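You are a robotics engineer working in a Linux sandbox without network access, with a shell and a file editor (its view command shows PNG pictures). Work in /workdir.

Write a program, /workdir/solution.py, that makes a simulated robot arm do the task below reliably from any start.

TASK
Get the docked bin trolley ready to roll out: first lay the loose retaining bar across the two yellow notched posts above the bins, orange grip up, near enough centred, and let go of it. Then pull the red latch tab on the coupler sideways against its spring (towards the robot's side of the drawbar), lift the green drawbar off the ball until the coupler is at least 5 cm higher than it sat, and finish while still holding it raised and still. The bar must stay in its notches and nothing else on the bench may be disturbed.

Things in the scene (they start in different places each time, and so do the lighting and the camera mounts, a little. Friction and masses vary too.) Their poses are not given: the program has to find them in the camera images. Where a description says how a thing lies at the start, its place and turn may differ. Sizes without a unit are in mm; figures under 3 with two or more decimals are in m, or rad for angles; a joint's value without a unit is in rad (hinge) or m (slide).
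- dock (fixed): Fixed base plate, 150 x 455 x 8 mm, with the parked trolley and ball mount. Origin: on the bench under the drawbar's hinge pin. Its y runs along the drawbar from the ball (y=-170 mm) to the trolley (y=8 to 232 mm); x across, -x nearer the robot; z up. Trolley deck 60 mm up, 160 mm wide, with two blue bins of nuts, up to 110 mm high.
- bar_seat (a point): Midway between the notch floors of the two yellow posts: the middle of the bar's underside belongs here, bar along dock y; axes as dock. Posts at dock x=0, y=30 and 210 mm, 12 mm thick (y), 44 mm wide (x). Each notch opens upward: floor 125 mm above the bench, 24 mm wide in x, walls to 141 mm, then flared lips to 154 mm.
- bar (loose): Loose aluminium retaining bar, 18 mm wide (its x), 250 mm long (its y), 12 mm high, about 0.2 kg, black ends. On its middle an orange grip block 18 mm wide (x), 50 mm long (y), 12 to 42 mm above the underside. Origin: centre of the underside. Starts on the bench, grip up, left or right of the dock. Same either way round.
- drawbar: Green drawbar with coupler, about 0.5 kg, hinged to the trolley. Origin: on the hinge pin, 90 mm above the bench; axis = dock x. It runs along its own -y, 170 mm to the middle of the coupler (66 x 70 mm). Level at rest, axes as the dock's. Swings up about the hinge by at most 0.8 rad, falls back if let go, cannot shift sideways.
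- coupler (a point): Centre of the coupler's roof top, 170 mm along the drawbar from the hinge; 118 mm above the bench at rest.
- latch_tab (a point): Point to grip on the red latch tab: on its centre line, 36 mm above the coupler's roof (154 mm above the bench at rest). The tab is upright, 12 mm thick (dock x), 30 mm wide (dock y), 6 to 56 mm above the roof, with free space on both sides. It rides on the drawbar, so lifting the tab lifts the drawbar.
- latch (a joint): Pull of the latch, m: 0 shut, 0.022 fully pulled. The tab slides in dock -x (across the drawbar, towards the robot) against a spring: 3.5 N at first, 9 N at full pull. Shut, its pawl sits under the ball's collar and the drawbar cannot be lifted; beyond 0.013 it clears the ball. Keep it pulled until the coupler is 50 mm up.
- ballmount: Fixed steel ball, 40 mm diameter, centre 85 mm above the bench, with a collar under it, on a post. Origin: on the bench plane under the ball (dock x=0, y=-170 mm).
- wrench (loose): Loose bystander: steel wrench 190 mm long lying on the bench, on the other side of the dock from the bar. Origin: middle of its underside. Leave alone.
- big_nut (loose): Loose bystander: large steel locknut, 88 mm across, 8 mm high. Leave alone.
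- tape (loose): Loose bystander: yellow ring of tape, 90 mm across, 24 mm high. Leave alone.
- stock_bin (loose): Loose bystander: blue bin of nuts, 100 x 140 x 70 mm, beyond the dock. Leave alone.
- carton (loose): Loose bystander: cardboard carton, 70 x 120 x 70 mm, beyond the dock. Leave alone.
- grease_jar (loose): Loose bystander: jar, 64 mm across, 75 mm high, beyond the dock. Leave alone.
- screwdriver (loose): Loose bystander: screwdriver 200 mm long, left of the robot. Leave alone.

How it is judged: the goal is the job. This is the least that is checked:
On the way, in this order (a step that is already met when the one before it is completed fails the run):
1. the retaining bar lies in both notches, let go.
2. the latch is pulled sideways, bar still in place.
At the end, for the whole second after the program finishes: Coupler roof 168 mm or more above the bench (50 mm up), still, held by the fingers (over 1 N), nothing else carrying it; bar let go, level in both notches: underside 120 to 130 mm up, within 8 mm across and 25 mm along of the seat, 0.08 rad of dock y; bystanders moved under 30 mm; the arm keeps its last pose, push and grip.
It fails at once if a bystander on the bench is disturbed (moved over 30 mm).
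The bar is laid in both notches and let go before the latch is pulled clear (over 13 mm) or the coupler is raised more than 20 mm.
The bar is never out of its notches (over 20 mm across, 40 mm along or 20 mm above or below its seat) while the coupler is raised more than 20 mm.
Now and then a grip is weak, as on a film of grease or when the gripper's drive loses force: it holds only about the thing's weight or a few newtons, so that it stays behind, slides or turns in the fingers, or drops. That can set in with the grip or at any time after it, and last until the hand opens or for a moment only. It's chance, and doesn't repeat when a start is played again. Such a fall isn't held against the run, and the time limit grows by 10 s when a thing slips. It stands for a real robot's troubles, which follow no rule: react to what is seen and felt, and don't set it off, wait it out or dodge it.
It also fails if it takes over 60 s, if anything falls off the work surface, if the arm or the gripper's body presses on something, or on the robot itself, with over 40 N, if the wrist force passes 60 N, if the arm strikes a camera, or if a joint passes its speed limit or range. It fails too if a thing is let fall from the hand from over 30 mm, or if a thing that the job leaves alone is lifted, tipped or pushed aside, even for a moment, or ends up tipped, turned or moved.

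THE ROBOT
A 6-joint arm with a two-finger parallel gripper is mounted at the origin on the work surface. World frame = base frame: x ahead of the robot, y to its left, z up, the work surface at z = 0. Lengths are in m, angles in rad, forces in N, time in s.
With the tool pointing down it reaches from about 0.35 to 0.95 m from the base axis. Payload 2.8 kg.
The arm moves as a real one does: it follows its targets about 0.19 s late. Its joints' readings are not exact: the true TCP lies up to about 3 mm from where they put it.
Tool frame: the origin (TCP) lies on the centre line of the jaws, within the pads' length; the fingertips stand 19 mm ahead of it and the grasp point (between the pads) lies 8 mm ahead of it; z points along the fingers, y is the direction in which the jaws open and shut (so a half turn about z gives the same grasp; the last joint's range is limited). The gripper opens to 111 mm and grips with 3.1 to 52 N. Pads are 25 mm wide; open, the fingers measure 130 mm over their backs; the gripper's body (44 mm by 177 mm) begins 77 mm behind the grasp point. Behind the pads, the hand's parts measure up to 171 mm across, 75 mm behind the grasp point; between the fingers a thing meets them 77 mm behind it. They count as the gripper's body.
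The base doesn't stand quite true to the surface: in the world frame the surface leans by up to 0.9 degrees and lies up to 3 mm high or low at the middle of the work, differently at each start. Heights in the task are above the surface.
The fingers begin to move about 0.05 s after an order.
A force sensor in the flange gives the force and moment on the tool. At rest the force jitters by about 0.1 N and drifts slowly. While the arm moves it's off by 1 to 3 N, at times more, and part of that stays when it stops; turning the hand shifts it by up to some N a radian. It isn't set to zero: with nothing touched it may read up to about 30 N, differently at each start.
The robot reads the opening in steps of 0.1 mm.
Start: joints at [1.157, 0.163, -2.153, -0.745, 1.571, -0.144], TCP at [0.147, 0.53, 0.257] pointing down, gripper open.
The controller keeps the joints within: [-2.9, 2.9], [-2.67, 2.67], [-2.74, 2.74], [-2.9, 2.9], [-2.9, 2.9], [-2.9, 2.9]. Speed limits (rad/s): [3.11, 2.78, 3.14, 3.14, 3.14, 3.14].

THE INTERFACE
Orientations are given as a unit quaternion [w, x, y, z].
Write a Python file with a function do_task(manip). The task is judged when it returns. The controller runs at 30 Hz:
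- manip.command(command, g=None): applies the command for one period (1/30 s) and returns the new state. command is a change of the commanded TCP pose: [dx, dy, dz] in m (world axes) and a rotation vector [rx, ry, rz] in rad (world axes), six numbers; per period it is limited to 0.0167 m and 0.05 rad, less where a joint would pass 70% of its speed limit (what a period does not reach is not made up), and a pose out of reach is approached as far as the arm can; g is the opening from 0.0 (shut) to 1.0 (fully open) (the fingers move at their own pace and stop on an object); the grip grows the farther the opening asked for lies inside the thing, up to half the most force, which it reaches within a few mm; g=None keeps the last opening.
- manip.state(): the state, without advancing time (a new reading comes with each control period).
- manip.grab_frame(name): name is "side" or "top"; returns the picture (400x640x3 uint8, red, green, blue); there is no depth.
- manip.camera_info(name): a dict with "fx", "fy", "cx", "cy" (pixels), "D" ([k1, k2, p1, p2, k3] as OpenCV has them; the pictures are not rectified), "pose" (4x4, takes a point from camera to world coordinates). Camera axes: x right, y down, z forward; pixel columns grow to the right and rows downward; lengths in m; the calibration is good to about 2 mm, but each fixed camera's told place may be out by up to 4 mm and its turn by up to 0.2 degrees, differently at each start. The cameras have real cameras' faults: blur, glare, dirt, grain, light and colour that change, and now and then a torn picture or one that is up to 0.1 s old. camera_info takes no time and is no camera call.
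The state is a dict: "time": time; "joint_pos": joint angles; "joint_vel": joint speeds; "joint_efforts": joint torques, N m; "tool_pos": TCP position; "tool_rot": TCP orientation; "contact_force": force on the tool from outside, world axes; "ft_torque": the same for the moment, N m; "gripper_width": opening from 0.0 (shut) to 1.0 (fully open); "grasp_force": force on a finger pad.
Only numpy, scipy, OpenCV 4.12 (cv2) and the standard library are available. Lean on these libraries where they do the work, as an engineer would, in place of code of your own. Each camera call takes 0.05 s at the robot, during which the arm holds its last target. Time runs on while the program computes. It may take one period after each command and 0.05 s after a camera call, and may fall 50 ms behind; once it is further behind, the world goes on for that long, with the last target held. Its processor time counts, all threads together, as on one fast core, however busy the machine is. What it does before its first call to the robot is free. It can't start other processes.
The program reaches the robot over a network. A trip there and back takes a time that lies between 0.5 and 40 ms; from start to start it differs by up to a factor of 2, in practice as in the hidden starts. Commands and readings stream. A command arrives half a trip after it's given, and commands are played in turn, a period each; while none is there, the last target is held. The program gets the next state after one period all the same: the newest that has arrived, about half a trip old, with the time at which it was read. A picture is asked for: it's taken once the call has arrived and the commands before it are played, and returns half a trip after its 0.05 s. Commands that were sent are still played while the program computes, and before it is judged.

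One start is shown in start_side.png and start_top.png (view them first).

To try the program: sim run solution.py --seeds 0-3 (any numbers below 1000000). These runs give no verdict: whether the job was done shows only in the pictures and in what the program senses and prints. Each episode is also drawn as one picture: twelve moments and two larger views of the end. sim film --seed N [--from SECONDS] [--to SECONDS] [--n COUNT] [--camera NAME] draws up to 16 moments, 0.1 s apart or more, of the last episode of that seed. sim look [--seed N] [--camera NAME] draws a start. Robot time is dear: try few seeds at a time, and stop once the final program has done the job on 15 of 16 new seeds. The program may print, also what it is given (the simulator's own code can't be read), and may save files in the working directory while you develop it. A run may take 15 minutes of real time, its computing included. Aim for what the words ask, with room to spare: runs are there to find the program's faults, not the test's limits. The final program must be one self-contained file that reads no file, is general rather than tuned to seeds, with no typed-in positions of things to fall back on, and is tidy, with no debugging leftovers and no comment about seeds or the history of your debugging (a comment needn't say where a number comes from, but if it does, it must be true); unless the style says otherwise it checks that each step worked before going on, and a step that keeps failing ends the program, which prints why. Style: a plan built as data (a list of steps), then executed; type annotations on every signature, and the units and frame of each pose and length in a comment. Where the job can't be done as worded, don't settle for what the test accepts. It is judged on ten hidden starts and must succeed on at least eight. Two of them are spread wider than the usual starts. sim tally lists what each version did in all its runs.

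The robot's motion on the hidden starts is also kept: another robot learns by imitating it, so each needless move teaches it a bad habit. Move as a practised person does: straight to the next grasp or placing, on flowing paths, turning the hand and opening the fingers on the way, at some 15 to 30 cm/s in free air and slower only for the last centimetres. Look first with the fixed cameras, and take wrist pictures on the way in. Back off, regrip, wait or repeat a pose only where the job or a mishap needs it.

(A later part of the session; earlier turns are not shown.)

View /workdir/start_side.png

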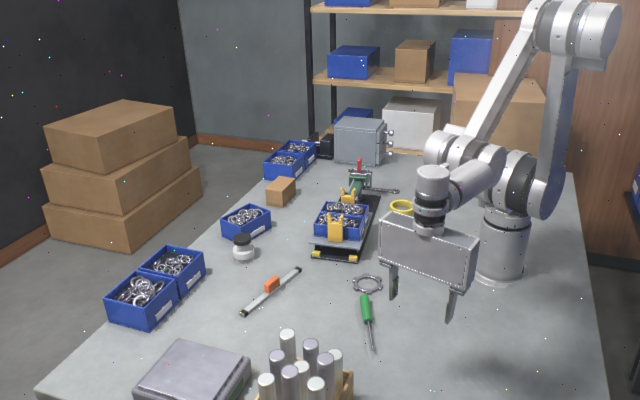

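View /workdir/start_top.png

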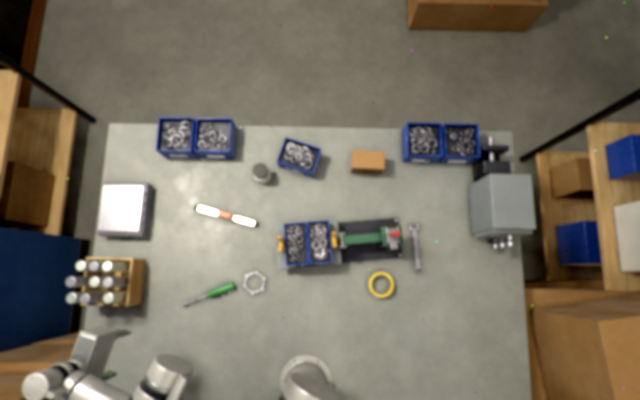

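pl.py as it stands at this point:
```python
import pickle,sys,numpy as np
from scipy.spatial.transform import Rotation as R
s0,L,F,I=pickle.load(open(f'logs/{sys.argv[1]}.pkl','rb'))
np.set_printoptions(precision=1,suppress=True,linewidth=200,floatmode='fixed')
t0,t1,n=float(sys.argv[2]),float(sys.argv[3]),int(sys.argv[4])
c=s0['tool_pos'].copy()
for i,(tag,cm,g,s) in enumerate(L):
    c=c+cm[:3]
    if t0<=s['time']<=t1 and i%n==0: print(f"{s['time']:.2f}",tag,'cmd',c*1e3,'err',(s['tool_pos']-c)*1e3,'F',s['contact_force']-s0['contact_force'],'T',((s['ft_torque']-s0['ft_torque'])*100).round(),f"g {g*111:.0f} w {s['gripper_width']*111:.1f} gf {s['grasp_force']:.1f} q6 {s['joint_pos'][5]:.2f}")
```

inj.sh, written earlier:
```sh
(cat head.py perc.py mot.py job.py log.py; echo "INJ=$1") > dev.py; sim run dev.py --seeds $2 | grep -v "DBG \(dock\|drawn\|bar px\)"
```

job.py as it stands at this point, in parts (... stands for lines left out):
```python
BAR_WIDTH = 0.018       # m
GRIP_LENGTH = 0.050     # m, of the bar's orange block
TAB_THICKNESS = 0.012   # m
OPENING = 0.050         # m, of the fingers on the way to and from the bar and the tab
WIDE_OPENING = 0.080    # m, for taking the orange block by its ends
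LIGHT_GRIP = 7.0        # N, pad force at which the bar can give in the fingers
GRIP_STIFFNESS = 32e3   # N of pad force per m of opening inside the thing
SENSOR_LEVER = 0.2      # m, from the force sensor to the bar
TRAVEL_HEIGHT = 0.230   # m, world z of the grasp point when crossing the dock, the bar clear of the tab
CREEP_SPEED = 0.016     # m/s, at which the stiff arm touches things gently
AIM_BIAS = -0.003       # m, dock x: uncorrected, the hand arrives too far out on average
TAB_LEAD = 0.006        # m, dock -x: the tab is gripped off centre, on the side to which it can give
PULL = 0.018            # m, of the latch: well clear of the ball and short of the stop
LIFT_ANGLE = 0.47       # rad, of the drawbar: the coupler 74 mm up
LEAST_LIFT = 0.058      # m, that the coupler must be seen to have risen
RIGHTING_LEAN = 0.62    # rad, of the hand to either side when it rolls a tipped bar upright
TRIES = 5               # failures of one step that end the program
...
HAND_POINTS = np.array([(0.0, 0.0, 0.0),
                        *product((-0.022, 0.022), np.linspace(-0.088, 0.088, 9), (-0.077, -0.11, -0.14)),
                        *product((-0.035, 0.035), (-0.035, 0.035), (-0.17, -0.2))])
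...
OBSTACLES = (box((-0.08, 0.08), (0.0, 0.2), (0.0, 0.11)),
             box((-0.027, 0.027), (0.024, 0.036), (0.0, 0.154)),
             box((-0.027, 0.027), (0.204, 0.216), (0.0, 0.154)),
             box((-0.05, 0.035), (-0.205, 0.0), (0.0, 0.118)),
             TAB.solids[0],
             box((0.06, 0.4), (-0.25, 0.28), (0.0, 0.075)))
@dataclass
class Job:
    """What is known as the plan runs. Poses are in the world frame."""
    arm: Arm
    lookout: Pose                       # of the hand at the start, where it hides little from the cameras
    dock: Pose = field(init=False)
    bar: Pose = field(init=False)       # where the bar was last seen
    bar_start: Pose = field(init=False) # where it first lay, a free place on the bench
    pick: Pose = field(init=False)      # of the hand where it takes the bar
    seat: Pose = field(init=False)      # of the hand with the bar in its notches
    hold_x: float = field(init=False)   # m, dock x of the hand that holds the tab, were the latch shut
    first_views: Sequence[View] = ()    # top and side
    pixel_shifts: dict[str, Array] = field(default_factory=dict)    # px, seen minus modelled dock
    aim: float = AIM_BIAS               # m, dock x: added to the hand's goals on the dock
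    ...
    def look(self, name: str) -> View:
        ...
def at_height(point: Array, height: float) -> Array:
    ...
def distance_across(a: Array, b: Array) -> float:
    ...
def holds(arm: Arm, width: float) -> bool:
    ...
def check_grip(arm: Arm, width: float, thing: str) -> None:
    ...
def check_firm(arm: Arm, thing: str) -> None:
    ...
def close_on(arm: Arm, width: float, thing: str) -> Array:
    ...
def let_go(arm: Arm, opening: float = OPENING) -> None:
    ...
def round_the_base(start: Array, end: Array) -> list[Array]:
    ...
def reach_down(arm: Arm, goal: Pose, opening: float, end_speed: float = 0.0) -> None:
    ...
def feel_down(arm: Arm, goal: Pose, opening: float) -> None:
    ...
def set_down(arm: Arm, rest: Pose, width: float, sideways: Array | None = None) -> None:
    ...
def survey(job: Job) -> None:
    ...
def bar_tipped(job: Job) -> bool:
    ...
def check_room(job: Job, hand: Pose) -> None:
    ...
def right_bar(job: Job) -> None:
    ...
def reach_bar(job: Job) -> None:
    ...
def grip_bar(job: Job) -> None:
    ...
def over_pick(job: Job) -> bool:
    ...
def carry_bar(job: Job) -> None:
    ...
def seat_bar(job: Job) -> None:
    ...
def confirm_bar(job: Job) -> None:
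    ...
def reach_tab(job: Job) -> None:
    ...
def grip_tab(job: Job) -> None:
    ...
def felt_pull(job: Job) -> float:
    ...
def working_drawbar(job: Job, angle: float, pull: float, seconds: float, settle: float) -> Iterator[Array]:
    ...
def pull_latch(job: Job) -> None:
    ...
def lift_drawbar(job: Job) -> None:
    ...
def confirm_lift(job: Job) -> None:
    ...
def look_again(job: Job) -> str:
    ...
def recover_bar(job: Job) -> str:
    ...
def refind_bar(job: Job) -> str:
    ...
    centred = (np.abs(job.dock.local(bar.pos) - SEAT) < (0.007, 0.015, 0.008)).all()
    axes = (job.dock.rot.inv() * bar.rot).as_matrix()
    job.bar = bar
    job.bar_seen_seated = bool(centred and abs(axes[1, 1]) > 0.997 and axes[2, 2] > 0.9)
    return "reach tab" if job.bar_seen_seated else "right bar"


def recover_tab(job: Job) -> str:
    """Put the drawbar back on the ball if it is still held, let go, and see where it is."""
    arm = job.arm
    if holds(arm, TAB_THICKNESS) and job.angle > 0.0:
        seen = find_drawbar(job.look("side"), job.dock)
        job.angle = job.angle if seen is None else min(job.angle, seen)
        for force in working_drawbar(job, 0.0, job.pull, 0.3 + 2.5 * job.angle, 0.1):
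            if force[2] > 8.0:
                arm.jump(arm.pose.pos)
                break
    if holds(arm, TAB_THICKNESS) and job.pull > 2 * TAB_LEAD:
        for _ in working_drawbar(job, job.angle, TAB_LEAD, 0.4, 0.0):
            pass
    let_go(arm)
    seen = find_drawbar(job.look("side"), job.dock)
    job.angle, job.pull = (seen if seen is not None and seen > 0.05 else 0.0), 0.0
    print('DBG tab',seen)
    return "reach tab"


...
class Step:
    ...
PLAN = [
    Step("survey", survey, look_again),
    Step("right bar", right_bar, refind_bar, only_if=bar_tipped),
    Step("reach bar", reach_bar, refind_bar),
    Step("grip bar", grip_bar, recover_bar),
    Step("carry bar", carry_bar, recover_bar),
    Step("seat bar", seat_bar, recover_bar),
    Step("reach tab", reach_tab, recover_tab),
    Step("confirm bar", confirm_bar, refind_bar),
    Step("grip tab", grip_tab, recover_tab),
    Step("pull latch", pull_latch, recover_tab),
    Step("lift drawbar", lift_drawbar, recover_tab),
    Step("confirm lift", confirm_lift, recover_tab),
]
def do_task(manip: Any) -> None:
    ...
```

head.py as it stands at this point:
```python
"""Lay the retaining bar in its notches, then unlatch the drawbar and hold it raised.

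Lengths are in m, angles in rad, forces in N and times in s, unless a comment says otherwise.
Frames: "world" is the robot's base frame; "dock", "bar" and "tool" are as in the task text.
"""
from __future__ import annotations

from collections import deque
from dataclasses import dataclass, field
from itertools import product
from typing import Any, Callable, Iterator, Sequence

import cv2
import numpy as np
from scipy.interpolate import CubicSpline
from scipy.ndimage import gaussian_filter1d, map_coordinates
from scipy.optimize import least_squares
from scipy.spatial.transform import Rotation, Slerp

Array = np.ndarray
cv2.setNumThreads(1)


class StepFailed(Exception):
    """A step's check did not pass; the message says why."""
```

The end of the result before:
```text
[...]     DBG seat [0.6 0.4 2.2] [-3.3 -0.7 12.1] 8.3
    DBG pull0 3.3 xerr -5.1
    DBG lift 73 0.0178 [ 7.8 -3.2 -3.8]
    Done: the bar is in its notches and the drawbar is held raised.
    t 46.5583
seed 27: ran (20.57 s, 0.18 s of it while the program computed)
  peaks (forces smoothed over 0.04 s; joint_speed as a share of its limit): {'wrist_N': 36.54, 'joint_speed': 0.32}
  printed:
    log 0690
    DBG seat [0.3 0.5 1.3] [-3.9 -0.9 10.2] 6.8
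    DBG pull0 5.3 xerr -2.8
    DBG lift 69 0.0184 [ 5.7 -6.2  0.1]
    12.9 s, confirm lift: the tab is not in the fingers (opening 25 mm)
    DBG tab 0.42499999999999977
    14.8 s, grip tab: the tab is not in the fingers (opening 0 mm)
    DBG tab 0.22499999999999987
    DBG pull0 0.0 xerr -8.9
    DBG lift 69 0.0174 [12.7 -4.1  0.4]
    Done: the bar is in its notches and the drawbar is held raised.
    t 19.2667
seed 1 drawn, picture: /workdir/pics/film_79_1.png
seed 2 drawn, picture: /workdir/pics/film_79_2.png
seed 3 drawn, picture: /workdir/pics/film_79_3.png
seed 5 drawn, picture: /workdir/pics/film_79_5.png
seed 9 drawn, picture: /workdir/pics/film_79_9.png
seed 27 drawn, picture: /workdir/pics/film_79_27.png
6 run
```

```bash
cd /workdir; python3 pl.py 2555 3.9 5.6 3 | cut -c1-140; python3 - <<'E'
s=open('job.py').read()
s=s.replace('''    seen = find_drawbar(job.look("side"), job.dock)
    job.angle, job.pull = (seen if seen is not None and seen > 0.05 else 0.0), 0.0
    print('DBG tab',seen)
''','''    job.angle, job.pull = resting_angle(job), 0.0
    print('DBG tab',job.angle)
''')
s=s.replace("def recover_tab",'''def resting_angle(job: Job) -> float:
    """The angle (rad) at which the free drawbar comes to rest: level, or with its pawl on top of the ball."""
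    before = np.inf
    for _ in range(8):
        angle = find_drawbar(job.look("side"), job.dock) or 0.0
        if angle < 0.05:
            return 0.0
        if abs(angle - before) < 0.015:
            return angle
        before = angle
        job.arm.hold(0.2)
    raise StepFailed("the drawbar does not come to rest")


def recover_tab''')
s=s.replace("Put the drawbar back on the ball if it is still held, let go, and see where it is.","Put the drawbar back on the ball if it is still held, let go, and see where it rests.")
s=s.replace("    bar_start: Pose = field(init=False) # where it first lay, a free place on the bench","    bar_start: Pose = field(init=False)     # where it first lay, a free place on the bench")
open('job.py','w').write(s)
s=open('head.py').read().replace("from scipy.interpolate import CubicSpline\n","").replace("gaussian_filter1d, ","").replace(", Slerp","")
open('head.py','w').write(s)
E
cat head.py perc.py mot.py job.py | grep -v DBG > solution.py; awk 'length>120' solution.py; python3 -c "import solution"; cat solution.py | sed -n 1,480p
```

```text
3.90 grip_bar cmd [569.6 321.3  35.2] err [ 0.7 -0.2  2.0] F [-1.7 -0.1  0.6] T [-0.0 24.0 -1.0] g 0 w 24.6 gf 0.6 q6 -1.06
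4.00 grip_bar cmd [569.6 321.3  35.2] err [ 0.9 -0.1  1.9] F [-1.3 -0.1  3.1] T [-7.0 17.0 -0.0] g 0 w 17.9 gf 25.9 q6 -1.06
4.10 carry_bar cmd [569.6 321.3  36.5] err [1.2 0.0 0.5] F [-2.1 -0.4  5.8] T [-15.0  22.0  -0.0] g 0 w 17.9 gf 25.9 q6 -1.06
4.20 carry_bar cmd [569.6 321.3  43.3] err [ 1.1  0.0 -6.4] F [-0.3 -0.4  0.6] T [-6.0 -6.0 -1.0] g 0 w 18.0 gf 14.8 q6 -1.06
4.30 carry_bar cmd [569.6 321.3  56.0] err [  0.9  -0.1 -18.6] F [-0.2  0.1 -1.6] T [ 0.0 -3.0  1.0] g 0 w 18.0 gf 13.3 q6 -1.06
4.40 recover cmd [569.6 321.3  54.4] err [  0.9  -0.0 -10.7] F [-0.5 -0.5 -2.2] T [-1.0  5.0 -1.0] g 0 w 18.0 gf 13.3 q6 -1.06
4.50 recover cmd [569.6 321.3  52.8] err [3.5 1.0 1.4] F [-0.5 -0.2 -1.2] T [ 0.0 -1.0  0.0] g 0 w 17.8 gf 13.3 q6 -1.06
4.60 recover cmd [569.6 321.3  56.8] err [4.8 1.6 1.4] F [ 0.8 -0.6 21.3] T [-12.0 -33.0  -2.0] g 0 w 14.3 gf 17.4 q6 -1.06
4.70 recover cmd [569.6 321.3  56.8] err [4.8 2.0 2.7] F [-0.4  1.2  4.3] T [18.0 -2.0  1.0] g 50 w 9.9 gf 2.1 q6 -1.06
4.80 recover cmd [569.6 321.3  56.8] err [3.7 1.6 2.5] F [-0.2  1.2  3.3] T [ 19.0 -10.0   1.0] g 50 w 20.6 gf 2.1 q6 -1.06
4.90 recover cmd [569.6 321.3  56.8] err [2.6 1.1 1.9] F [-0.3  0.7  1.1] T [10.0 -9.0  1.0] g 50 w 32.8 gf 0.9 q6 -1.06
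5.00 reach_bar cmd [569.6 321.3  54.0] err [1.3 0.6 3.7] F [-0.5 -0.1 -1.4] T [ 0.0  1.0 -1.0] g 50 w 45.0 gf 0.0 q6 -1.06
5.10 reach_bar cmd [569.6 321.3  46.3] err [ 1.0  0.4 11.2] F [ 0.4 -0.1 -0.7] T [ 0.0 -0.0 -1.0] g 50 w 49.4 gf 0.0 q6 -1.06
5.20 reach_bar cmd [569.6 321.3  39.6] err [ 0.8  0.4 15.9] F [-0.1  0.0 -0.3] T [ 0.0 -0.0  0.0] g 50 w 49.9 gf 0.0 q6 -1.06
5.30 reach_bar cmd [569.6 321.3  35.7] err [ 0.2  0.1 12.4] F [ 0.1 -0.1 -0.2] T [ 1.0 -0.0 -1.0] g 50 w 50.0 gf 0.0 q6 -1.06
5.40 reach_bar cmd [569.6 321.3  35.2] err [-1.8 -0.9  3.7] F [-0.1 -0.2 -0.3] T [-0.0  0.0  0.0] g 50 w 50.0 gf 0.0 q6 -1.06
5.50 grip_bar cmd [569.6 321.3  35.2] err [-2.8 -1.3 -1.1] F [-0.2 -0.4 -0.9] T [-1.0  0.0  0.0] g 0 w 49.5 gf 0.0 q6 -1.06
5.60 grip_bar cmd [569.6 321.3  35.2] err [-2.4 -1.2 -1.3] F [ 0.2 -0.2 -0.3] T [ 0.0 -1.0 -1.0] g 0 w 40.5 gf 0.0 q6 -1.06
"""Lay the retaining bar in its notches, then unlatch the drawbar and hold it raised.

Lengths are in m, angles in rad, forces in N and times in s, unless a comment says otherwise.
Frames: "world" is the robot's base frame; "dock", "bar" and "tool" are as in the task text.
"""
from __future__ import annotations

from collections import deque
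from dataclasses import dataclass, field
from itertools import product
from typing import Any, Callable, Iterator, Sequence

import cv2
import numpy as np
from scipy.ndimage import map_coordinates
from scipy.optimize import least_squares
from scipy.spatial.transform import Rotation

Array = np.ndarray
cv2.setNumThreads(1)


class StepFailed(Exception):
    """A step's check did not pass; the message says why."""


# ---------------------------------------------------------------- geometry of the things

ACROSS, ALONG, UP = np.eye(3)     # unit x, y and z of any frame


@dataclass(frozen=True)
class Pose:
    """A frame in the world frame (or a stack of them)."""
    pos: Array      # m, world
    rot: Rotation   # takes the frame's axes to world axes

    def point(self, local: Any) -> Array:
        """World position (m) of a point given in this frame (m)."""
        return self.pos + self.rot.apply(local)

    def local(self, point: Array) -> Array:
        """Position in this frame (m) of a world point (m)."""
        return self.rot.inv().apply(point - self.pos)


def pose_from(params: Array) -> Pose:
    """Pose from [x, y, z (m, world), yaw about z, pitch about x, roll about y (rad)]."""
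    return Pose(params[..., :3], Rotation.from_euler("ZXY", params[..., 3:]))


def box(x: Sequence[float], y: Sequence[float], z: Sequence[float]) -> Array:
    """Corners (m) of the box spanning the three ranges (m), in the ranges' frame."""
    return np.array(list(product(x, y, z)))


@dataclass(frozen=True)
class Part:
    """A patch of one colour on a thing. Solids are corners of convex bodies: m, thing's frame."""
    colour: str
    solids: tuple[Array, ...]
    screen: Array | None = None     # a neighbour along y, which hides the part from its side

    @property
    def centre(self) -> Array:
        """Mean of the corners: m, thing's frame."""
        return np.vstack(self.solids).mean(axis=0)


def post(y: float) -> Part:
    """The notched post at dock y (m)."""
    span = (y - 0.006, y + 0.006)
    lip = ((0.012, 0.141), (0.022, 0.141), (0.027, 0.149), (0.020, 0.154))  # (x, z): m, dock
    solids = [box((-0.022, 0.022), span, (0.060, 0.125))]
    for side in (-1, 1):
        solids.append(box((side * 0.012, side * 0.022), span, (0.125, 0.141)))
        solids.append(np.array([(side * x, v, z) for x, z in lip for v in span]))
    return Part("yellow", tuple(solids), box((-0.07, 0.07), (0.040, 0.200), (0.060, 0.110)))


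# Points and solids of the dock, with the drawbar at rest: m, dock frame.
SEAT = np.array([0.0, 0.120, 0.125])
HINGE = np.array([0.0, 0.0, 0.090])
COUPLER = np.array([0.0, -0.170, 0.118])
TAB_GRASP = np.array([0.0, -0.170, 0.154])
TAB = Part("red", (box((-0.006, 0.006), (-0.185, -0.155), (0.124, 0.174)),))
GREEN_FRONT = Part("green", (box((-0.033, 0.033), (-0.150, -0.139), (0.106, 0.118)),    # the roof's edge
                             box((-0.033, -0.029), (-0.157, -0.139), (0.085, 0.118)),   # the near cheek
                             box((0.029, 0.033), (-0.150, -0.139), (0.085, 0.118)),     # the far cheek
                             box((-0.015, 0.015), (-0.139, -0.090), (0.079, 0.101))))   # the drawbar
DOCK_PARTS = (TAB, post(0.030), post(0.210))



def drawbar_pose(dock: Pose, angle: Any, pull: Any) -> Pose:
    """The frame (world) that carries the tab's dock coordinates along when the drawbar is raised
    by angle (rad) and the latch is pulled by pull (m)."""
    swing = Rotation.from_rotvec(np.multiply.outer(angle, -ACROSS))
    return Pose(dock.point(HINGE - swing.apply(HINGE) - np.multiply.outer(pull, ACROSS)), dock.rot * swing)


# Points and solids of the bar: m, bar frame.
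BAR_GRASP = np.array([0.0, 0.0, 0.027])
GRIP = Part("orange", (box((-0.009, 0.009), (-0.025, 0.025), (0.012, 0.042)),))
BAR_PARTS = (GRIP, *(Part("black", (box((-0.009, 0.009), (s * 0.113, s * 0.125), (0.0, 0.012)),))
                     for s in (-1, 1)))

# Probes for the coarse search: (colour, weight, points in m in the thing's frame).
Probes = Sequence[tuple[str, float, Sequence[Sequence[float]]]]
DOCK_PROBES: Probes = (
    ("red", 1.0, [TAB.centre]),
    ("green", 2.0, [(0.0, y, 0.100) for y in (-0.03, -0.06, -0.09, -0.12)]),
    ("yellow", 1.5, list(product((-0.017, 0.017), (0.030, 0.210), (0.130,)))),
    ("blue", 1.0, list(product((-0.04, 0.0, 0.04), (0.120,), (0.110,)))),
)
COUPLER_PROBES: Probes = (
    ("green", 1.0, [(x, -0.140, z) for x in (-0.026, -0.020, 0.020, 0.026) for z in (0.111, 0.117)]),
    ("green", 1.0, [(0.0, y, 0.101) for y in (-0.125, -0.105, -0.085)]),
    ("green", -1.0, [(x, -0.155, 0.126) for x in (-0.026, -0.013, 0.0)]),
)
BAR_PROBES: Probes = (
    ("orange", 1.0, [(0.0, y, 0.027) for y in (-0.016, 0.0, 0.016)]),
    ("orange", -1.0, [(0.0, -0.06, 0.006), (0.0, 0.06, 0.006), (-0.03, 0, 0.027), (0.03, 0, 0.027)]),
    ("black", 1.0, [(0.0, y, 0.008) for y in (-0.119, 0.119)]),
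    ("black", -0.5, [(0.0, y, 0.008) for y in (-0.145, -0.09, 0.09, 0.145)]),
)
FALLEN_BAR_PROBES: Probes = (
    *BAR_PROBES,
    ("changed", 1.0, [(0.0, s * y, 0.006) for s in (-1, 1) for y in (0.035, 0.055, 0.075, 0.095, 0.115)]),
)


# ---------------------------------------------------------------- seeing

BLUR = {"top": 1.3, "side": 0.7}    # px, standard deviation of each camera's blur
CAMERA_ERROR = 0.003                # m, how far a camera's view may be off as a whole
MATCH_ERROR = {"red": 0.4, "orange": 0.4, "yellow": 0.5, "black": 1.2}  # px, of a part's place
TRUST = {"top": 1.0, "side": 0.6}   # weights in the coarse search: more is hidden from the side
MIN_MATCH = 0.6                     # least correlation at which a part counts as seen

# How far a fit may stray from the coarse search: x, y, z (m, world), yaw, pitch, roll (rad).
ON_BENCH = np.array([0.05, 0.05, 0.002, 0.2, 0.005, 0.005])
ANY_WAY = np.array([0.05, 0.05, 0.010, 0.2, 0.100, 0.300])


class View:
    """One fixed camera's picture as colour maps, with its projection."""

    def __init__(self, name: str, info: dict, frames: Sequence[Array]) -> None:
        self.name = name
        self.focal = np.array([info["fx"], info["fy"]])         # px
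        self.principal = np.array([info["cx"], info["cy"]])     # px
        self.distortion = np.asarray(info["D"], float)
        self.to_world = np.asarray(info["pose"], float)         # camera to world, m
        self.eye = self.to_world[:3, 3]                         # m, world
        self.picture = median_picture(frames)
        self.maps = colour_maps(self.picture)

    def subtract(self, first: View, bar: Pose) -> None:
        """Keep in the maps only what an earlier view did not show, its bar (world pose) aside, and
        add a map of narrow changes."""
        hole = np.zeros(first.picture.shape[:2], np.uint8)
        outline = first.project(bar.point(np.vstack([part.solids[0] for part in BAR_PARTS])))
        cv2.fillConvexPoly(hole, cv2.convexHull(np.round(outline).astype(np.int32)), 255)
        empty = cv2.inpaint(first.picture, cv2.dilate(hole, np.ones((9, 9))), 3, cv2.INPAINT_TELEA)
        before = colour_maps(empty)
        for colour in ("orange", "black"):
            self.maps[colour] = np.maximum(0, self.maps[colour] - before[colour])
        change = np.abs(balanced(self.picture) - balanced(empty)).max(axis=2)
        self.maps["changed"] = np.minimum(1, 3 * cv2.morphologyEx(change, cv2.MORPH_TOPHAT, np.ones((17, 17))))

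    def project(self, points: Array) -> Array:
        """Pixels (column, row) of world points (m)."""
        local = (points - self.eye) @ self.to_world[:3, :3]
        x, y = local[..., 0] / local[..., 2], local[..., 1] / local[..., 2]
        k1, k2, p1, p2, k3 = self.distortion
        r2 = x * x + y * y
        radial = 1 + r2 * (k1 + r2 * (k2 + r2 * k3))
        bent = np.stack([x * radial + 2 * p1 * x * y + p2 * (r2 + 2 * x * x),
                         y * radial + 2 * p2 * x * y + p1 * (r2 + 2 * y * y)], axis=-1)
        return bent * self.focal + self.principal

    def on_plane(self, pixels: Array, height: float) -> Array:
        """World points (m) where the pixels' rays meet the level plane at height (m, world)."""
        flat = cv2.undistortPoints(((pixels - self.principal) / self.focal).reshape(-1, 1, 2),
                                   np.eye(3), self.distortion).reshape(-1, 2)
        rays = np.c_[flat, np.ones(len(flat))] @ self.to_world[:3, :3].T
        return self.eye + rays * ((height - self.eye[2]) / rays[:, 2:])

    def spots(self, colour: str, heights: Sequence[float], count: int) -> Array:
        """World points (m), one at each of the heights (m, world), behind each of the strongest
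        small spots of a colour within the arm's reach."""
        smooth = cv2.GaussianBlur(self.maps[colour], (0, 0), 2.0)
        smooth -= cv2.morphologyEx(smooth, cv2.MORPH_OPEN, np.ones((17, 17)))
        rows, cols = np.nonzero((smooth == cv2.dilate(smooth, np.ones((11, 11)))) & (smooth > 0.04))
        if not len(rows):
            return np.empty((0, 3))
        pixels = np.c_[cols, rows].astype(float)[np.argsort(-smooth[rows, cols])]
        points = np.stack([self.on_plane(pixels, height) for height in heights], axis=1)
        ahead = (points[:, 0, 0] > 0.1) & (np.linalg.norm(points[:, 0, :2], axis=1) < 1.0)
        return points[ahead][:count].reshape(-1, 3)

    def strength(self, colour: str, points: Array) -> Array:
        """The colour's strength where world points (m) show."""
        pixels = self.project(points)
        return map_coordinates(self.maps[colour], [pixels[..., 1], pixels[..., 0]], order=1)

    def score(self, probes: Probes, poses: Pose) -> Array:
        """How well the probes' colours show for each of a stack of poses (world)."""
        axes = poses.rot.as_matrix().transpose(0, 2, 1)
        return sum(weight * self.strength(colour, np.asarray(points) @ axes + poses.pos[:, None]).mean(axis=1)
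                   for colour, weight, points in probes)

    def match(self, part: Part, pose: Pose, reach: int = 5) -> Array | None:
        """Pixel of the part's centre, found by its outline within reach (px) of where the thing's
        pose (world) puts it; None if it is not seen there."""
        fine, margin = 4, 4
        outlines = [self.project(pose.point(solid)) for solid in part.solids]
        low = np.floor(np.vstack(outlines).min(axis=0)).astype(int) - margin
        high = np.ceil(np.vstack(outlines).max(axis=0)).astype(int) + margin
        picture = self.maps[part.colour]
        if (low < reach).any() or (high + reach > picture.shape[::-1]).any():
            return None
        layers = [(outline, 255) for outline in outlines]
        if part.screen is not None:
            towards_eye = pose.local(self.eye)[1] - part.centre[1]
            if towards_eye * (part.screen[:, 1].mean() - part.centre[1]) > 0:
                layers.append((self.project(pose.point(part.screen)), 0))
        canvas = np.zeros((high - low)[::-1] * fine, np.uint8)
        for outline, shade in layers:
            corners = np.round(((outline - low + 0.5) * fine - 0.5) * 16).astype(np.int32)
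            cv2.fillConvexPoly(canvas, cv2.convexHull(corners), shade, shift=4)
        template = cv2.resize(canvas, None, fx=1 / fine, fy=1 / fine, interpolation=cv2.INTER_AREA)
        template = cv2.GaussianBlur(template.astype(np.float32), (0, 0), BLUR[self.name])
        window = picture[low[1] - reach:high[1] + reach, low[0] - reach:high[0] + reach]
        fit = cv2.matchTemplate(window, template, cv2.TM_CCOEFF_NORMED)
        _, best, _, (col, row) = cv2.minMaxLoc(fit)
        if best < MIN_MATCH or not (0 < col < 2 * reach and 0 < row < 2 * reach):
            return None
        shift = [at - reach + 0.5 * (a - c) / min(a - 2 * b + c, -1e-9)
                 for at, (a, b, c) in ((col, fit[row, col - 1:col + 2]), (row, fit[row - 1:row + 2, col]))]
        return self.project(pose.point(part.centre)) + shift


def median_picture(frames: Sequence[Array]) -> Array:
    """The median of three frames, rid of single bad pixels."""
    first, second, third = frames
    return cv2.medianBlur(np.maximum(np.minimum(first, second), np.minimum(np.maximum(first, second), third)), 3)


def balanced(picture: Array) -> Array:
    """The picture with the grey bench, which fills its lower middle, as (1, 1, 1)."""
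    rows, cols = picture.shape[:2]
    bench = np.median(picture[rows // 2::4, cols // 4:3 * cols // 4:4].reshape(-1, 3), axis=0)
    return picture / np.maximum(bench, 1).astype(np.float32)


def colour_maps(picture: Array) -> dict[str, Array]:
    """Strength (0 to 1) of each colour in a picture."""
    red, green, blue = cv2.split(balanced(picture))
    light = np.maximum(np.maximum(red, green), blue)
    scale = 1 / (0.5 * light + 0.5)
    surround = cv2.morphologyEx(light, cv2.MORPH_CLOSE, np.ones((11, 11)))
    orange = red - green - np.maximum(0, 0.5 * (red - green) - 2 * (green - blue))
    orange -= np.maximum(0, 2 * green - red - blue)
    overexposed = np.clip((picture[..., 0] - np.float32(235)) / 15, 0, 1)   # clipped red makes orange look yellow
    maps = {
        "red": (red - green - np.abs(green - blue)) * scale,
        "orange": np.maximum(orange, 0.7 * overexposed * (red - blue)) * scale,
        "yellow": (np.minimum(red, green) - blue) * scale,
        "green": 4 * (green - 0.5 * (red + np.maximum(red, blue))) / (light + 0.15),
        "blue": (blue - np.maximum(red, green)) * scale,
        "black": 1 - light / (surround + 1e-3),
    }
    return {name: np.clip(strength, 0, 1).astype(np.float32) for name, strength in maps.items()}


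def refine(views: Sequence[View], parts: Sequence[Part], guess: Array, slack: Array) -> tuple[Array, list[int]]:
    """Fit pose parameters (see pose_from) to the parts' outlines, allowing each camera a small
    shift. slack (m, rad) is how far each may stray from guess. Also returns the parts' indices,
    one for each sighting."""
    params = guess
    seen: list[tuple[int, int, Array]] = []

    def residuals(unknowns: Array) -> Array:
        pose, shifts = pose_from(guess + unknowns[:6] * slack), unknowns[6:].reshape(-1, 3) * CAMERA_ERROR
        errors = [(views[v].project(pose.point(parts[p].centre) + shifts[v]) - pixel)
                  / MATCH_ERROR[parts[p].colour] for v, p, pixel in seen]
        return np.concatenate([*errors, unknowns])

    for _ in range(2):
        matches = [(v, p, view.match(part, pose_from(params)))
                   for v, view in enumerate(views) for p, part in enumerate(parts)]
        seen = [match for match in matches if match[2] is not None]
        fit = least_squares(residuals, np.zeros(6 + 3 * len(views)), loss="soft_l1", f_scale=2.0,
                            ftol=1e-3, max_nfev=8)
        params = guess + fit.x[:6] * slack
    return params, [p for _, p, _ in seen]


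def search(views: Sequence[View], parts: Sequence[Part], probes: Probes, centres: Array,
           angles: Array, slack: Array, least_seen: int) -> Array | None:
    """Pose parameters (see pose_from) of a thing whose first part is at about one of the centres
    (m, world), turned by about one of the rows of angles (rad). slack is as for refine. None unless
    that part is seen, and least_seen different parts in all. Stops at a fit with four sightings."""
    if not len(centres):
        return None
    offsets = Rotation.from_euler("ZXY", angles).apply(parts[0].centre)
    options = np.stack([np.c_[centre - offsets, angles] for centre in centres])
    poses = pose_from(options.reshape(-1, 6))
    scores = sum(TRUST[view.name] * view.score(probes, poses) for view in views).reshape(len(centres), -1)
    ends = np.array([poses.point(part.centre)[:, 2] for part in parts])
    scores[(ends.min(axis=0) < 0.0).reshape(scores.shape)] = -np.inf        # inside the bench
    found, most = None, 2
    for best in np.argsort(-scores.max(axis=1))[:3]:
        params, seen = refine(views, parts, options[best, np.argmax(scores[best])], slack)
        lowest = min(pose_from(params).point(part.centre)[2] for part in parts)
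        if 0 in seen and len(set(seen)) >= least_seen and len(seen) > most and lowest > -0.012:
            found, most = params, len(seen)
        if most >= 4:
            break
    return found


def find_dock(views: Sequence[View]) -> Pose:
    """The dock's pose (world), with the drawbar at rest."""
    centres = np.vstack([view.spots("red", [TAB.centre[2]], 5) for view in views])
    angles = np.outer(np.arange(-np.pi, np.pi, 0.02), (1, 0, 0))
    params = search(views, DOCK_PARTS, DOCK_PROBES, centres, angles, ON_BENCH, 3)
    if params is None:
        raise StepFailed("the dock is not seen")
    return pose_from(params * (1, 1, 1, 1, 0, 0))


def find_bar(views: Sequence[View], dock: Pose) -> Pose:
    """The pose (world) of the bar standing on the bench beside the dock (world)."""
    centres = np.vstack([view.spots("orange", [GRIP.centre[2]], 12) for view in views])
    centres = centres[(np.abs(dock.local(centres)[:, :2] - (0.0, 0.015)) > (0.085, 0.25)).any(axis=1)]
    angles = np.outer(np.arange(0, np.pi, 0.03), (1, 0, 0))
    params = search(views, BAR_PARTS, BAR_PROBES, centres, angles, ON_BENCH, 2)
    if params is None:
        raise StepFailed("the bar is not seen")
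    return pose_from(params * (1, 1, 1, 1, 0, 0))


def find_bar_near(views: Sequence[View], last: Pose) -> Pose | None:
    """The pose (world) of the bar standing on the bench close to an earlier pose (world), or None."""
    params, seen = refine(views, BAR_PARTS, np.r_[last.pos, last.rot.as_euler("ZXY")[0], 0, 0], ON_BENCH)
    return pose_from(params * (1, 1, 1, 1, 0, 0)) if 0 in seen and len(seen) >= 4 else None


def find_fallen_bar(top: View, side: View, dock: Pose) -> Pose | None:
    """The bar's pose (world) however it has come to rest on or near the dock (world), or None if
    it is not seen. The views must have had the first ones subtracted."""
    heights = np.arange(0.009, 0.19, 0.009)     # m, world, of the grip's centre
    centres = top.spots("orange", heights, 3)
    agreement = top.strength("orange", centres) * (side.strength("orange", centres) + 0.05)
    centres = np.vstack([centres[np.argsort(-agreement)[:5]], centres[:3]])     # the side may not see the bench
    angles = np.array(list(product(np.arange(0, np.pi, 0.05), np.arange(-0.6, 0.61, 0.1), (0.0, -1.57, 1.57))))
    params = search((top, side), BAR_PARTS, FALLEN_BAR_PROBES, centres, angles, ANY_WAY, 2)
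    if params is None:
        return None
    if params[2] - dock.pos[2] < 0.017 and abs(params[4]) < 0.1:    # flat on the bench, upright or on a side
        quarters = np.round(params[5] / (np.pi / 2))
        params = np.r_[params[:2], dock.pos[2] + 0.009 * abs(quarters), params[3], 0.0, quarters * np.pi / 2]
    return pose_from(params)


def find_drawbar(side: View, dock: Pose) -> float | None:
    """The angle (rad) by which the drawbar is raised, or None if the coupler is not seen."""
    angles = np.arange(-0.05, 0.8, 0.005)
    poses = drawbar_pose(dock, angles, 0.0)
    guess = angles[np.argmax(side.score(COUPLER_PROBES, poses))]
    pixel = side.match(GREEN_FRONT, drawbar_pose(dock, guess, 0.0), reach=7)
    if pixel is None:
        return None
    misses = np.linalg.norm(side.project(poses.point(GREEN_FRONT.centre)) - pixel, axis=1)
    return max(0.0, float(angles[np.argmin(misses)]))


# ---------------------------------------------------------------- moving

PERIOD = 1 / 30             # s
LAG = 6                     # periods by which the arm follows its target
FULL_OPENING = 0.111        # m
GRASP_AHEAD = 0.008         # m, from the TCP to the grasp point along tool z
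CRUISE_SPEED = 0.28         # m/s
ACCELERATION = 0.6          # m/s^2
TURN_RATE = 1.2             # rad/s
NEAREST_RADIUS = 0.39       # m, from the base axis, kept when passing the base
LAST_JOINT_RANGE = 2.7      # rad, either way, with room to the limit
FIRM_GRIP = 18.0            # N, least pad force of a sound grip
WEAK_PERIODS = 4            # periods below that force after which a grip counts as weak
FORCE_LIMIT = 25.0          # N, at which a free move stops
YIELD_RATE = 0.0004         # m/s per N, at which the hand gives way to a force
DOWNWARD = Rotation.from_matrix([[0, 1, 0], [1, 0, 0], [0, 0, -1]])     # jaws along x, fingers along -z
HALF_TURN = Rotation.from_rotvec(np.pi * UP)


def smoothstep(u: Any) -> Any:
    """Rises from 0 to 1 as u does, without a jump in speed."""
    u = np.clip(u, 0.0, 1.0)
    return u * u * (3 - 2 * u)


def rounded(corners: Sequence[Array], radii: Sequence[float]) -> Array:
    """Points 1 mm apart along a polyline (m, world), its inner corners rounded over radii (m)."""
    points, t = [corners[0]], np.linspace(0, 1, 60)[:, None]
    for corner, after, radius in zip(corners[1:-1], corners[2:], radii):
        share = 1.0 if after is corners[-1] else 0.6
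        back, ahead = points[-1] - corner, after - corner
        enter = corner + back * min(1.0, radius / max(np.linalg.norm(back), 1e-9))
        leave = corner + ahead * min(share, radius / max(np.linalg.norm(ahead), 1e-9))
        points += list((1 - t) ** 2 * enter + 2 * t * (1 - t) * corner + t ** 2 * leave)
    line = np.array([*points, corners[-1]])
    along = np.r_[0, np.cumsum(np.linalg.norm(np.diff(line, axis=0), axis=1) + 1e-9)]
    even = np.linspace(0, along[-1], max(20, int(along[-1] / 0.001)))
    return np.stack([np.interp(even, along, axis) for axis in line.T], axis=1)


def timed(path: Array, start: Rotation, end: Rotation, straight: tuple[float, float],
          end_speed: float, speed: float = CRUISE_SPEED) -> list[Pose]:
    """One pose (world) per period along a path (m, world), from rest to end_speed (m/s). The hand
    turns from start to end, but not on the path's first and last lengths given in straight (m)."""
    step = max(float(np.linalg.norm(np.diff(path, axis=0), axis=1).mean()), 1e-6)
    along = np.arange(len(path)) * step
    lead, tail = np.array(straight) * min(1.0, 0.8 * along[-1] / max(sum(straight), 1e-9))
    turned = smoothstep((along - lead) / (along[-1] - lead - tail))
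    turn = (end * start.inv()).as_rotvec()
    bend = np.linalg.norm(np.gradient(np.gradient(path, axis=0), axis=0), axis=1) / step ** 2
    limit = np.minimum.reduce([
        np.full(len(path), speed),
        np.sqrt(1.5 * ACCELERATION / (bend + 1e-6)),
        TURN_RATE / (np.gradient(turned, step) * np.linalg.norm(turn) + 1e-6),
        (end_speed or 0.04) + 4.0 * (along[-1] - along)])
    limit[0], limit[-1] = 0.0, end_speed
    gain = 2 * ACCELERATION * along
    squared = np.minimum(np.minimum.accumulate(limit ** 2 - gain) + gain,
                         np.minimum.accumulate((limit ** 2 + gain)[::-1])[::-1] - gain)
    speeds = np.sqrt(np.maximum(squared, 0))
    times = np.r_[0, np.cumsum(2 * step / (speeds[1:] + speeds[:-1]))]
    ticks = np.linspace(0, times[-1], int(np.ceil(times[-1] / PERIOD)) + 1)[1:]
    places = np.stack([np.interp(ticks, times, axis) for axis in path.T], axis=1)
    turns = Rotation.from_rotvec(np.interp(ticks, times, turned)[:, None] * turn) * start
    return [Pose(place, turns[i]) for i, place in enumerate(places)]


def beyond(force: Array, slack: Any) -> Array:
    """The part of each component of a force (N) that exceeds slack (N)."""
    return force - np.clip(force, -np.asarray(slack), slack)


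class Arm:
    """The robot, with its commanded pose. Its poses are those of the grasp point, in the world."""

    def __init__(self, manip: Any) -> None:
        self.manip = manip
        self.state = manip.state()
        self.target = self.pose
        self.opening = FULL_OPENING     # m, as commanded
        self.tare = self.wrench         # N and N m, world
        self.recent = deque([self.tare], maxlen=5)      # the newest wrenches
        self.pad_forces = deque([0.0], maxlen=WEAK_PERIODS)     # N, the newest

    @property
    def pose(self) -> Pose:
        """Measured pose of the grasp point (world)."""
        rot = Rotation.from_quat(np.roll(self.state["tool_rot"], -1))
        return Pose(self.state["tool_pos"] + rot.apply(GRASP_AHEAD * UP), rot)

    @property
    def gap(self) -> float:
        """Measured opening (m)."""
        return self.state["gripper_width"] * FULL_OPENING

    @property
    def grip_weak(self) -> bool:
        """Whether the pads have been short of force for more than an instant."""
        return max(self.pad_forces) < FIRM_GRIP
```

```bash
cd /workdir; python3 - <<'E'
s=open('mot.py').read()
s=s.replace("end_speed: float, speed: float = CRUISE_SPEED)","end_speed: float)").replace("np.full(len(path), speed)","np.full(len(path), CRUISE_SPEED)")
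s=s.replace("        (end_speed or 0.04) + 4.0 * (along[-1] - along)])","        (end_speed or 0.04) + 4.0 * (along[-1] - along)])     # slowing over the last centimetres")
open('mot.py','w').write(s)
s=open('perc.py').read().replace("post(0.210))\n\n\n\n","post(0.210))\n\n\n");open('perc.py','w').write(s)
E
cat head.py perc.py mot.py job.py | grep -v DBG > solution.py; sim run solution.py --seeds 100-107
```

```text
seed 100: ran (18.2 s, 0.13 s of it while the program computed)
  peaks (forces smoothed over 0.04 s; joint_speed as a share of its limit): {'wrist_N': 27.02, 'joint_speed': 0.37}
  printed:
    Done: the bar is in its notches and the drawbar is held raised.
seed 101: ran (14.64 s, 0.07 s of it while the program computed)
  peaks (forces smoothed over 0.04 s; joint_speed as a share of its limit): {'wrist_N': 28.39, 'joint_speed': 0.32}
  printed:
    Done: the bar is in its notches and the drawbar is held raised.
seed 102: ran (19.12 s, 0.07 s of it while the program computed)
  peaks (forces smoothed over 0.04 s; joint_speed as a share of its limit): {'wrist_N': 26.56, 'joint_speed': 0.3}
  printed:
    Done: the bar is in its notches and the drawbar is held raised.
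seed 103: ran (17.24 s, 0.23 s of it while the program computed)
  peaks (forces smoothed over 0.04 s; joint_speed as a share of its limit): {'wrist_N': 25.92, 'joint_speed': 0.48}
  printed:
    Done: the bar is in its notches and the drawbar is held raised.
seed 104: ran (18.25 s, 0.07 s of it while the program computed)
  peaks (forces smoothed over 0.04 s; joint_speed as a share of its limit): {'wrist_N': 24.92, 'joint_speed': 0.24}
  printed:
    Done: the bar is in its notches and the drawbar is held raised.
seed 105: ran (14.83 s, 0.2 s of it while the program computed)
  peaks (forces smoothed over 0.04 s; joint_speed as a share of its limit): {'wrist_N': 32.34, 'joint_speed': 0.38}
  printed:
    Done: the bar is in its notches and the drawbar is held raised.
seed 106: ran (22.17 s, 0.33 s of it while the program computed)
  peaks (forces smoothed over 0.04 s; joint_speed as a share of its limit): {'wrist_N': 25.29, 'joint_speed': 0.26}
  printed:
    6.1 s, carry bar: the grip on the bar is weak
    6.3 s, carry bar: the bar is not in the fingers (opening 10 mm)
    Done: the bar is in its notches and the drawbar is held raised.
seed 107: stopped at 6.47 s: the force at the wrist passed 60 N (6.47 s, 0.06 s of it while the program computed)
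  peaks (forces smoothed over 0.04 s; joint_speed as a share of its limit): {'wrist_N': 64.14, 'joint_speed': 0.23}
  printed:
    3.2 s, reach bar: the hand ran into something
    3.5 s, reach bar: the hand ran into something
    4.0 s, reach bar: the hand ran into something
seed 100 drawn, picture: /workdir/pics/film_87_100.png
seed 101 drawn, picture: /workdir/pics/film_87_101.png
seed 102 drawn, picture: /workdir/pics/film_87_102.png
seed 103 drawn, picture: /workdir/pics/film_87_103.png
seed 104 drawn, picture: /workdir/pics/film_87_104.png
seed 105 drawn, picture: /workdir/pics/film_87_105.png
seed 106 drawn, picture: /workdir/pics/film_87_106.png
seed 107 drawn, picture: /workdir/pics/film_87_107.png
8 run
```

View /workdir/pics/film_87_107.png

```bash
cd /workdir; sh inj.sh "{}" 107 | tee o.txt;  python3 pl.py $(grep -o 'log [0-9]*' o.txt | cut -c5-) 2.4 4.4 2 | cut -c1-140
```

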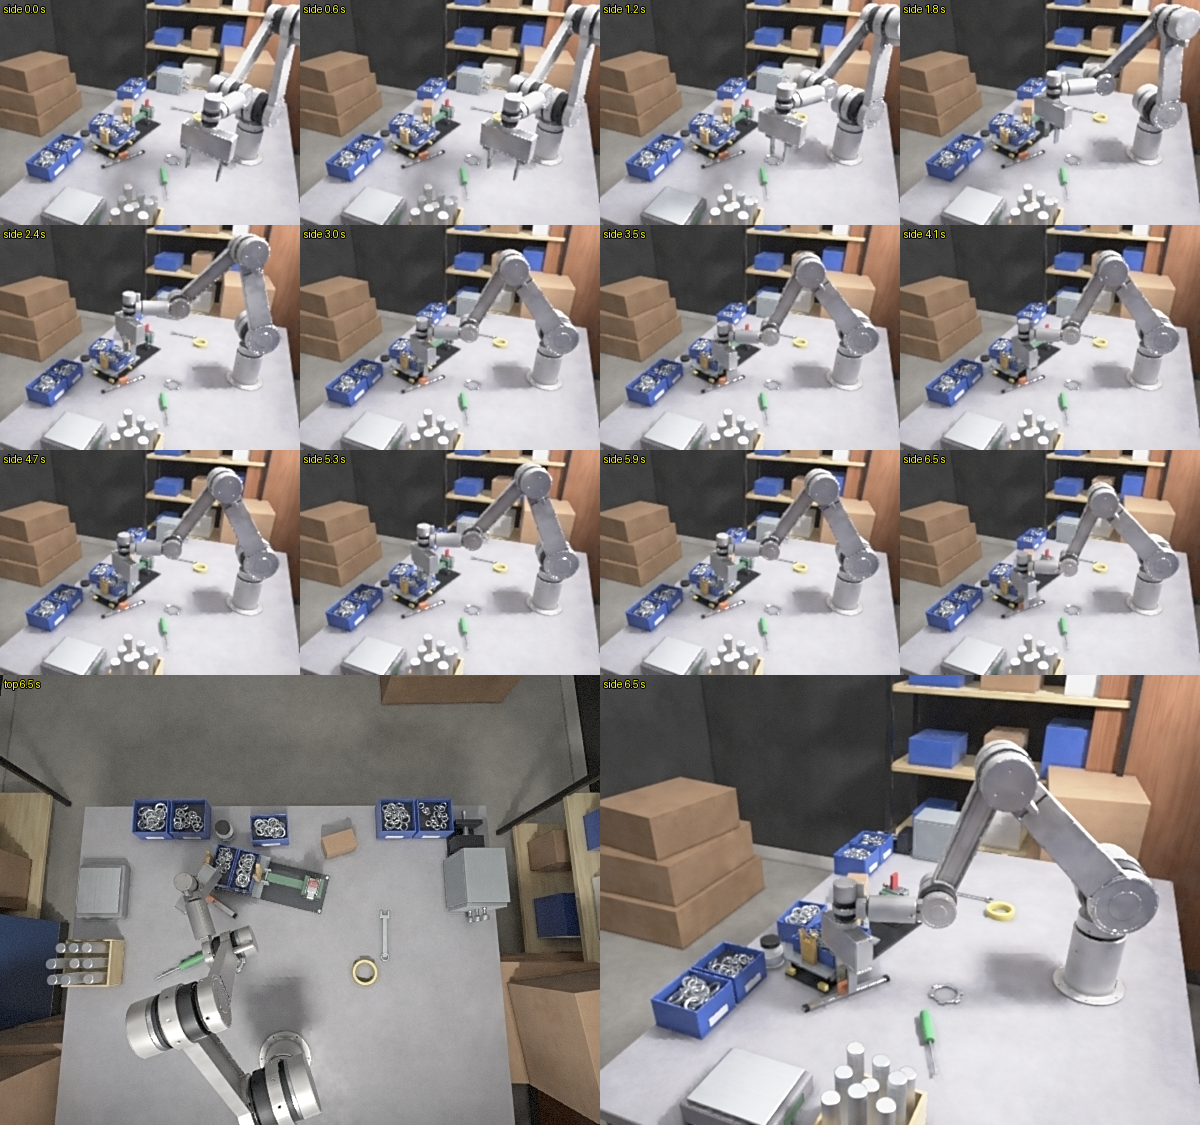

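```text
seed 107: stopped at 6.91 s: the force at the wrist passed 60 N (6.91 s, 0.21 s of it while the program computed)
  peaks (forces smoothed over 0.04 s; joint_speed as a share of its limit): {'wrist_N': 68.88, 'joint_speed': 0.23}
  printed:
    log 2076
    3.3 s, reach bar: the hand ran into something
    3.6 s, reach bar: the hand ran into something
    3.9 s, reach bar: the hand ran into something
    4.4 s, reach bar: the hand ran into something
    DBG refound [ 0.578  0.283 -0.001] [2.56 0.   0.  ] dock [-0.118  0.198 -0.   ]
seed 107 drawn, picture: /workdir/pics/film_88_107.png
1 run
2.44 reach_bar cmd [551.8 298.4 202.9] err [-34.9  18.6  28.1] F [-0.3  0.7  1.2] T [-4.0 -1.0 -3.0] g 50 w 50.0 gf 0.0 q6 -0.59
2.51 reach_bar cmd [560.3 293.5 189.8] err [-30.5  16.1  33.3] F [-0.3  0.0  0.2] T [-3.0 -1.0 -5.0] g 50 w 50.0 gf 0.0 q6 -0.60
2.58 reach_bar cmd [567.2 289.6 174.9] err [-25.9  13.5  38.3] F [-0.0  0.1  0.4] T [-7.0 -1.0 -4.0] g 50 w 50.0 gf 0.0 q6 -0.61
2.64 reach_bar cmd [572.4 286.6 157.9] err [-21.4  10.9  43.7] F [-0.0  0.2  0.5] T [-4.0 -0.0 -4.0] g 50 w 50.0 gf 0.0 q6 -0.62
2.71 reach_bar cmd [575.9 284.7 139.8] err [-16.5   8.2  48.3] F [0.2 1.0 1.5] T [-4.0  1.0 -0.0] g 50 w 50.0 gf 0.0 q6 -0.62
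2.77 reach_bar cmd [577.7 283.6 121.3] err [-11.6   5.6  51.5] F [0.3 0.9 1.0] T [-3.0 -0.0 -2.0] g 50 w 50.0 gf 0.0 q6 -0.62
2.84 reach_bar cmd [578.1 283.4 102.8] err [-7.1  3.1 53.3] F [ 1.5 -0.8  0.5] T [-5.0  2.0  2.0] g 50 w 50.0 gf 0.0 q6 -0.63
2.91 reach_bar cmd [578.1 283.4  86.3] err [-3.3  1.5 52.5] F [ 0.8 -0.1  0.3] T [-5.0  1.0 -1.0] g 50 w 50.0 gf 0.0 q6 -0.63
2.98 reach_bar cmd [578.1 283.4  72.4] err [-0.8  0.7 49.0] F [-0.0 -0.8  1.1] T [-7.0  1.0 -2.0] g 50 w 50.0 gf 0.0 q6 -0.63
3.04 reach_bar cmd [578.1 283.4  61.1] err [ 0.5  0.3 43.3] F [0.7 0.1 0.3] T [-3.0  2.0 -0.0] g 50 w 50.0 gf 0.0 q6 -0.63
3.11 reach_bar cmd [578.1 283.4  52.4] err [ 0.8 -0.1 36.4] F [ 0.4 -0.1  0.4] T [-5.0  1.0 -3.0] g 50 w 50.0 gf 0.0 q6 -0.63
3.17 reach_bar cmd [578.1 283.4  45.7] err [ 0.4 -0.4 29.5] F [-0.1 -0.2  1.1] T [-5.0  1.0 -1.0] g 50 w 50.0 gf 0.5 q6 -0.63
3.24 reach_bar cmd [576.9 283.7  54.9] err [ 1.3  0.2 10.2] F [-25.1   3.9  29.7] T [ 37.0 409.0 -12.0] g 50 w 49.8 gf 13.5 q6 -0.63
3.31 reach_bar cmd [575.0 284.1  73.4] err [  2.3  -0.6 -15.6] F [-6.4  4.7  8.0] T [ 70.0 107.0   7.0] g 50 w 49.8 gf 4.2 q6 -0.63
3.38 recover cmd [575.0 284.1  73.4] err [  2.0  -0.8 -15.5] F [-6.6  2.9 -7.2] T [ 52.0 156.0   0.0] g 80 w 50.4 gf 3.5 q6 -0.63
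3.44 recover cmd [575.0 284.1  73.4] err [ -0.1  -0.5 -12.6] F [-15.5  11.9 -16.3] T [231.0 362.0  21.0] g 80 w 55.7 gf 8.5 q6 -0.63
3.51 recover cmd [575.0 284.1  73.4] err [-2.9  0.2 -9.6] F [-25.5  20.1 -25.5] T [426.0 606.0  45.0] g 80 w 63.1 gf 14.0 q6 -0.63
3.58 recover cmd [575.0 284.1  74.7] err [-6.0  1.8 -9.7] F [-34.9  34.5 -30.4] T [719.0 825.0  86.0] g 80 w 70.9 gf 20.3 q6 -0.63
3.64 recover cmd [566.0 289.5  62.9] err [ 1.1 -2.3  2.4] F [-37.7  37.3 -27.0] T [768.0 871.0  94.0] g 80 w 76.0 gf 22.0 q6 -0.63
3.71 recover cmd [566.0 289.5  63.5] err [-0.3 -1.4  1.6] F [-27.1  22.4 -19.0] T [467.0 618.0  51.0] g 80 w 78.7 gf 15.2 q6 -0.63
3.77 recover cmd [566.0 289.5  65.8] err [-0.7 -1.3 -0.5] F [-20.6  17.7 -19.0] T [374.0 503.0  42.0] g 80 w 79.4 gf 11.6 q6 -0.63
3.84 recover cmd [566.0 289.5  71.1] err [-1.0 -1.3 -5.7] F [-16.9  14.9 -15.9] T [312.0 417.0  39.0] g 80 w 79.7 gf 9.6 q6 -0.62
3.91 recover cmd [568.0 285.0  67.2] err [-3.2  3.2 -1.7] F [-13.8  15.5 -13.4] T [323.0 353.0  46.0] g 80 w 79.7 gf 8.5 q6 -0.62
3.98 recover cmd [568.0 285.0  68.5] err [-3.2  3.2 -3.0] F [-12.5  15.2 -12.9] T [314.0 327.0  46.0] g 80 w 79.8 gf 7.9 q6 -0.62
4.04 recover cmd [568.0 285.0  72.2] err [-3.3  3.1 -6.7] F [-12.1  15.0 -10.4] T [311.0 304.0  48.0] g 80 w 79.8 gf 7.8 q6 -0.62
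4.11 recover cmd [568.0 285.0  78.6] err [ -3.3   2.9 -12.8] F [-12.8  13.4 -12.8] T [274.0 335.0  37.0] g 80 w 79.8 gf 7.9 q6 -0.62
4.17 recover cmd [568.0 285.0  87.4] err [ -3.4   2.3 -19.9] F [-14.5   8.8 -15.5] T [195.0 355.0  13.0] g 80 w 79.8 gf 7.6 q6 -0.62
4.24 recover cmd [568.0 285.0  98.8] err [ -3.3   1.5 -27.3] F [-12.5   5.6 -12.6] T [114.0 302.0  -3.0] g 80 w 79.8 gf 6.1 q6 -0.62
4.31 recover cmd [568.0 285.0 112.7] err [ -1.6   0.4 -33.0] F [ 1.0  0.4 -0.7] T [ 1.0 -3.0 -2.0] g 80 w 79.9 gf 0.0 q6 -0.62
4.38 recover cmd [569.3 283.1  88.8] err [-1.4  1.9  1.8] F [-0.0 -0.7 -1.0] T [ 1.0  7.0 -0.0] g 80 w 80.0 gf 0.0 q6 -0.62
```

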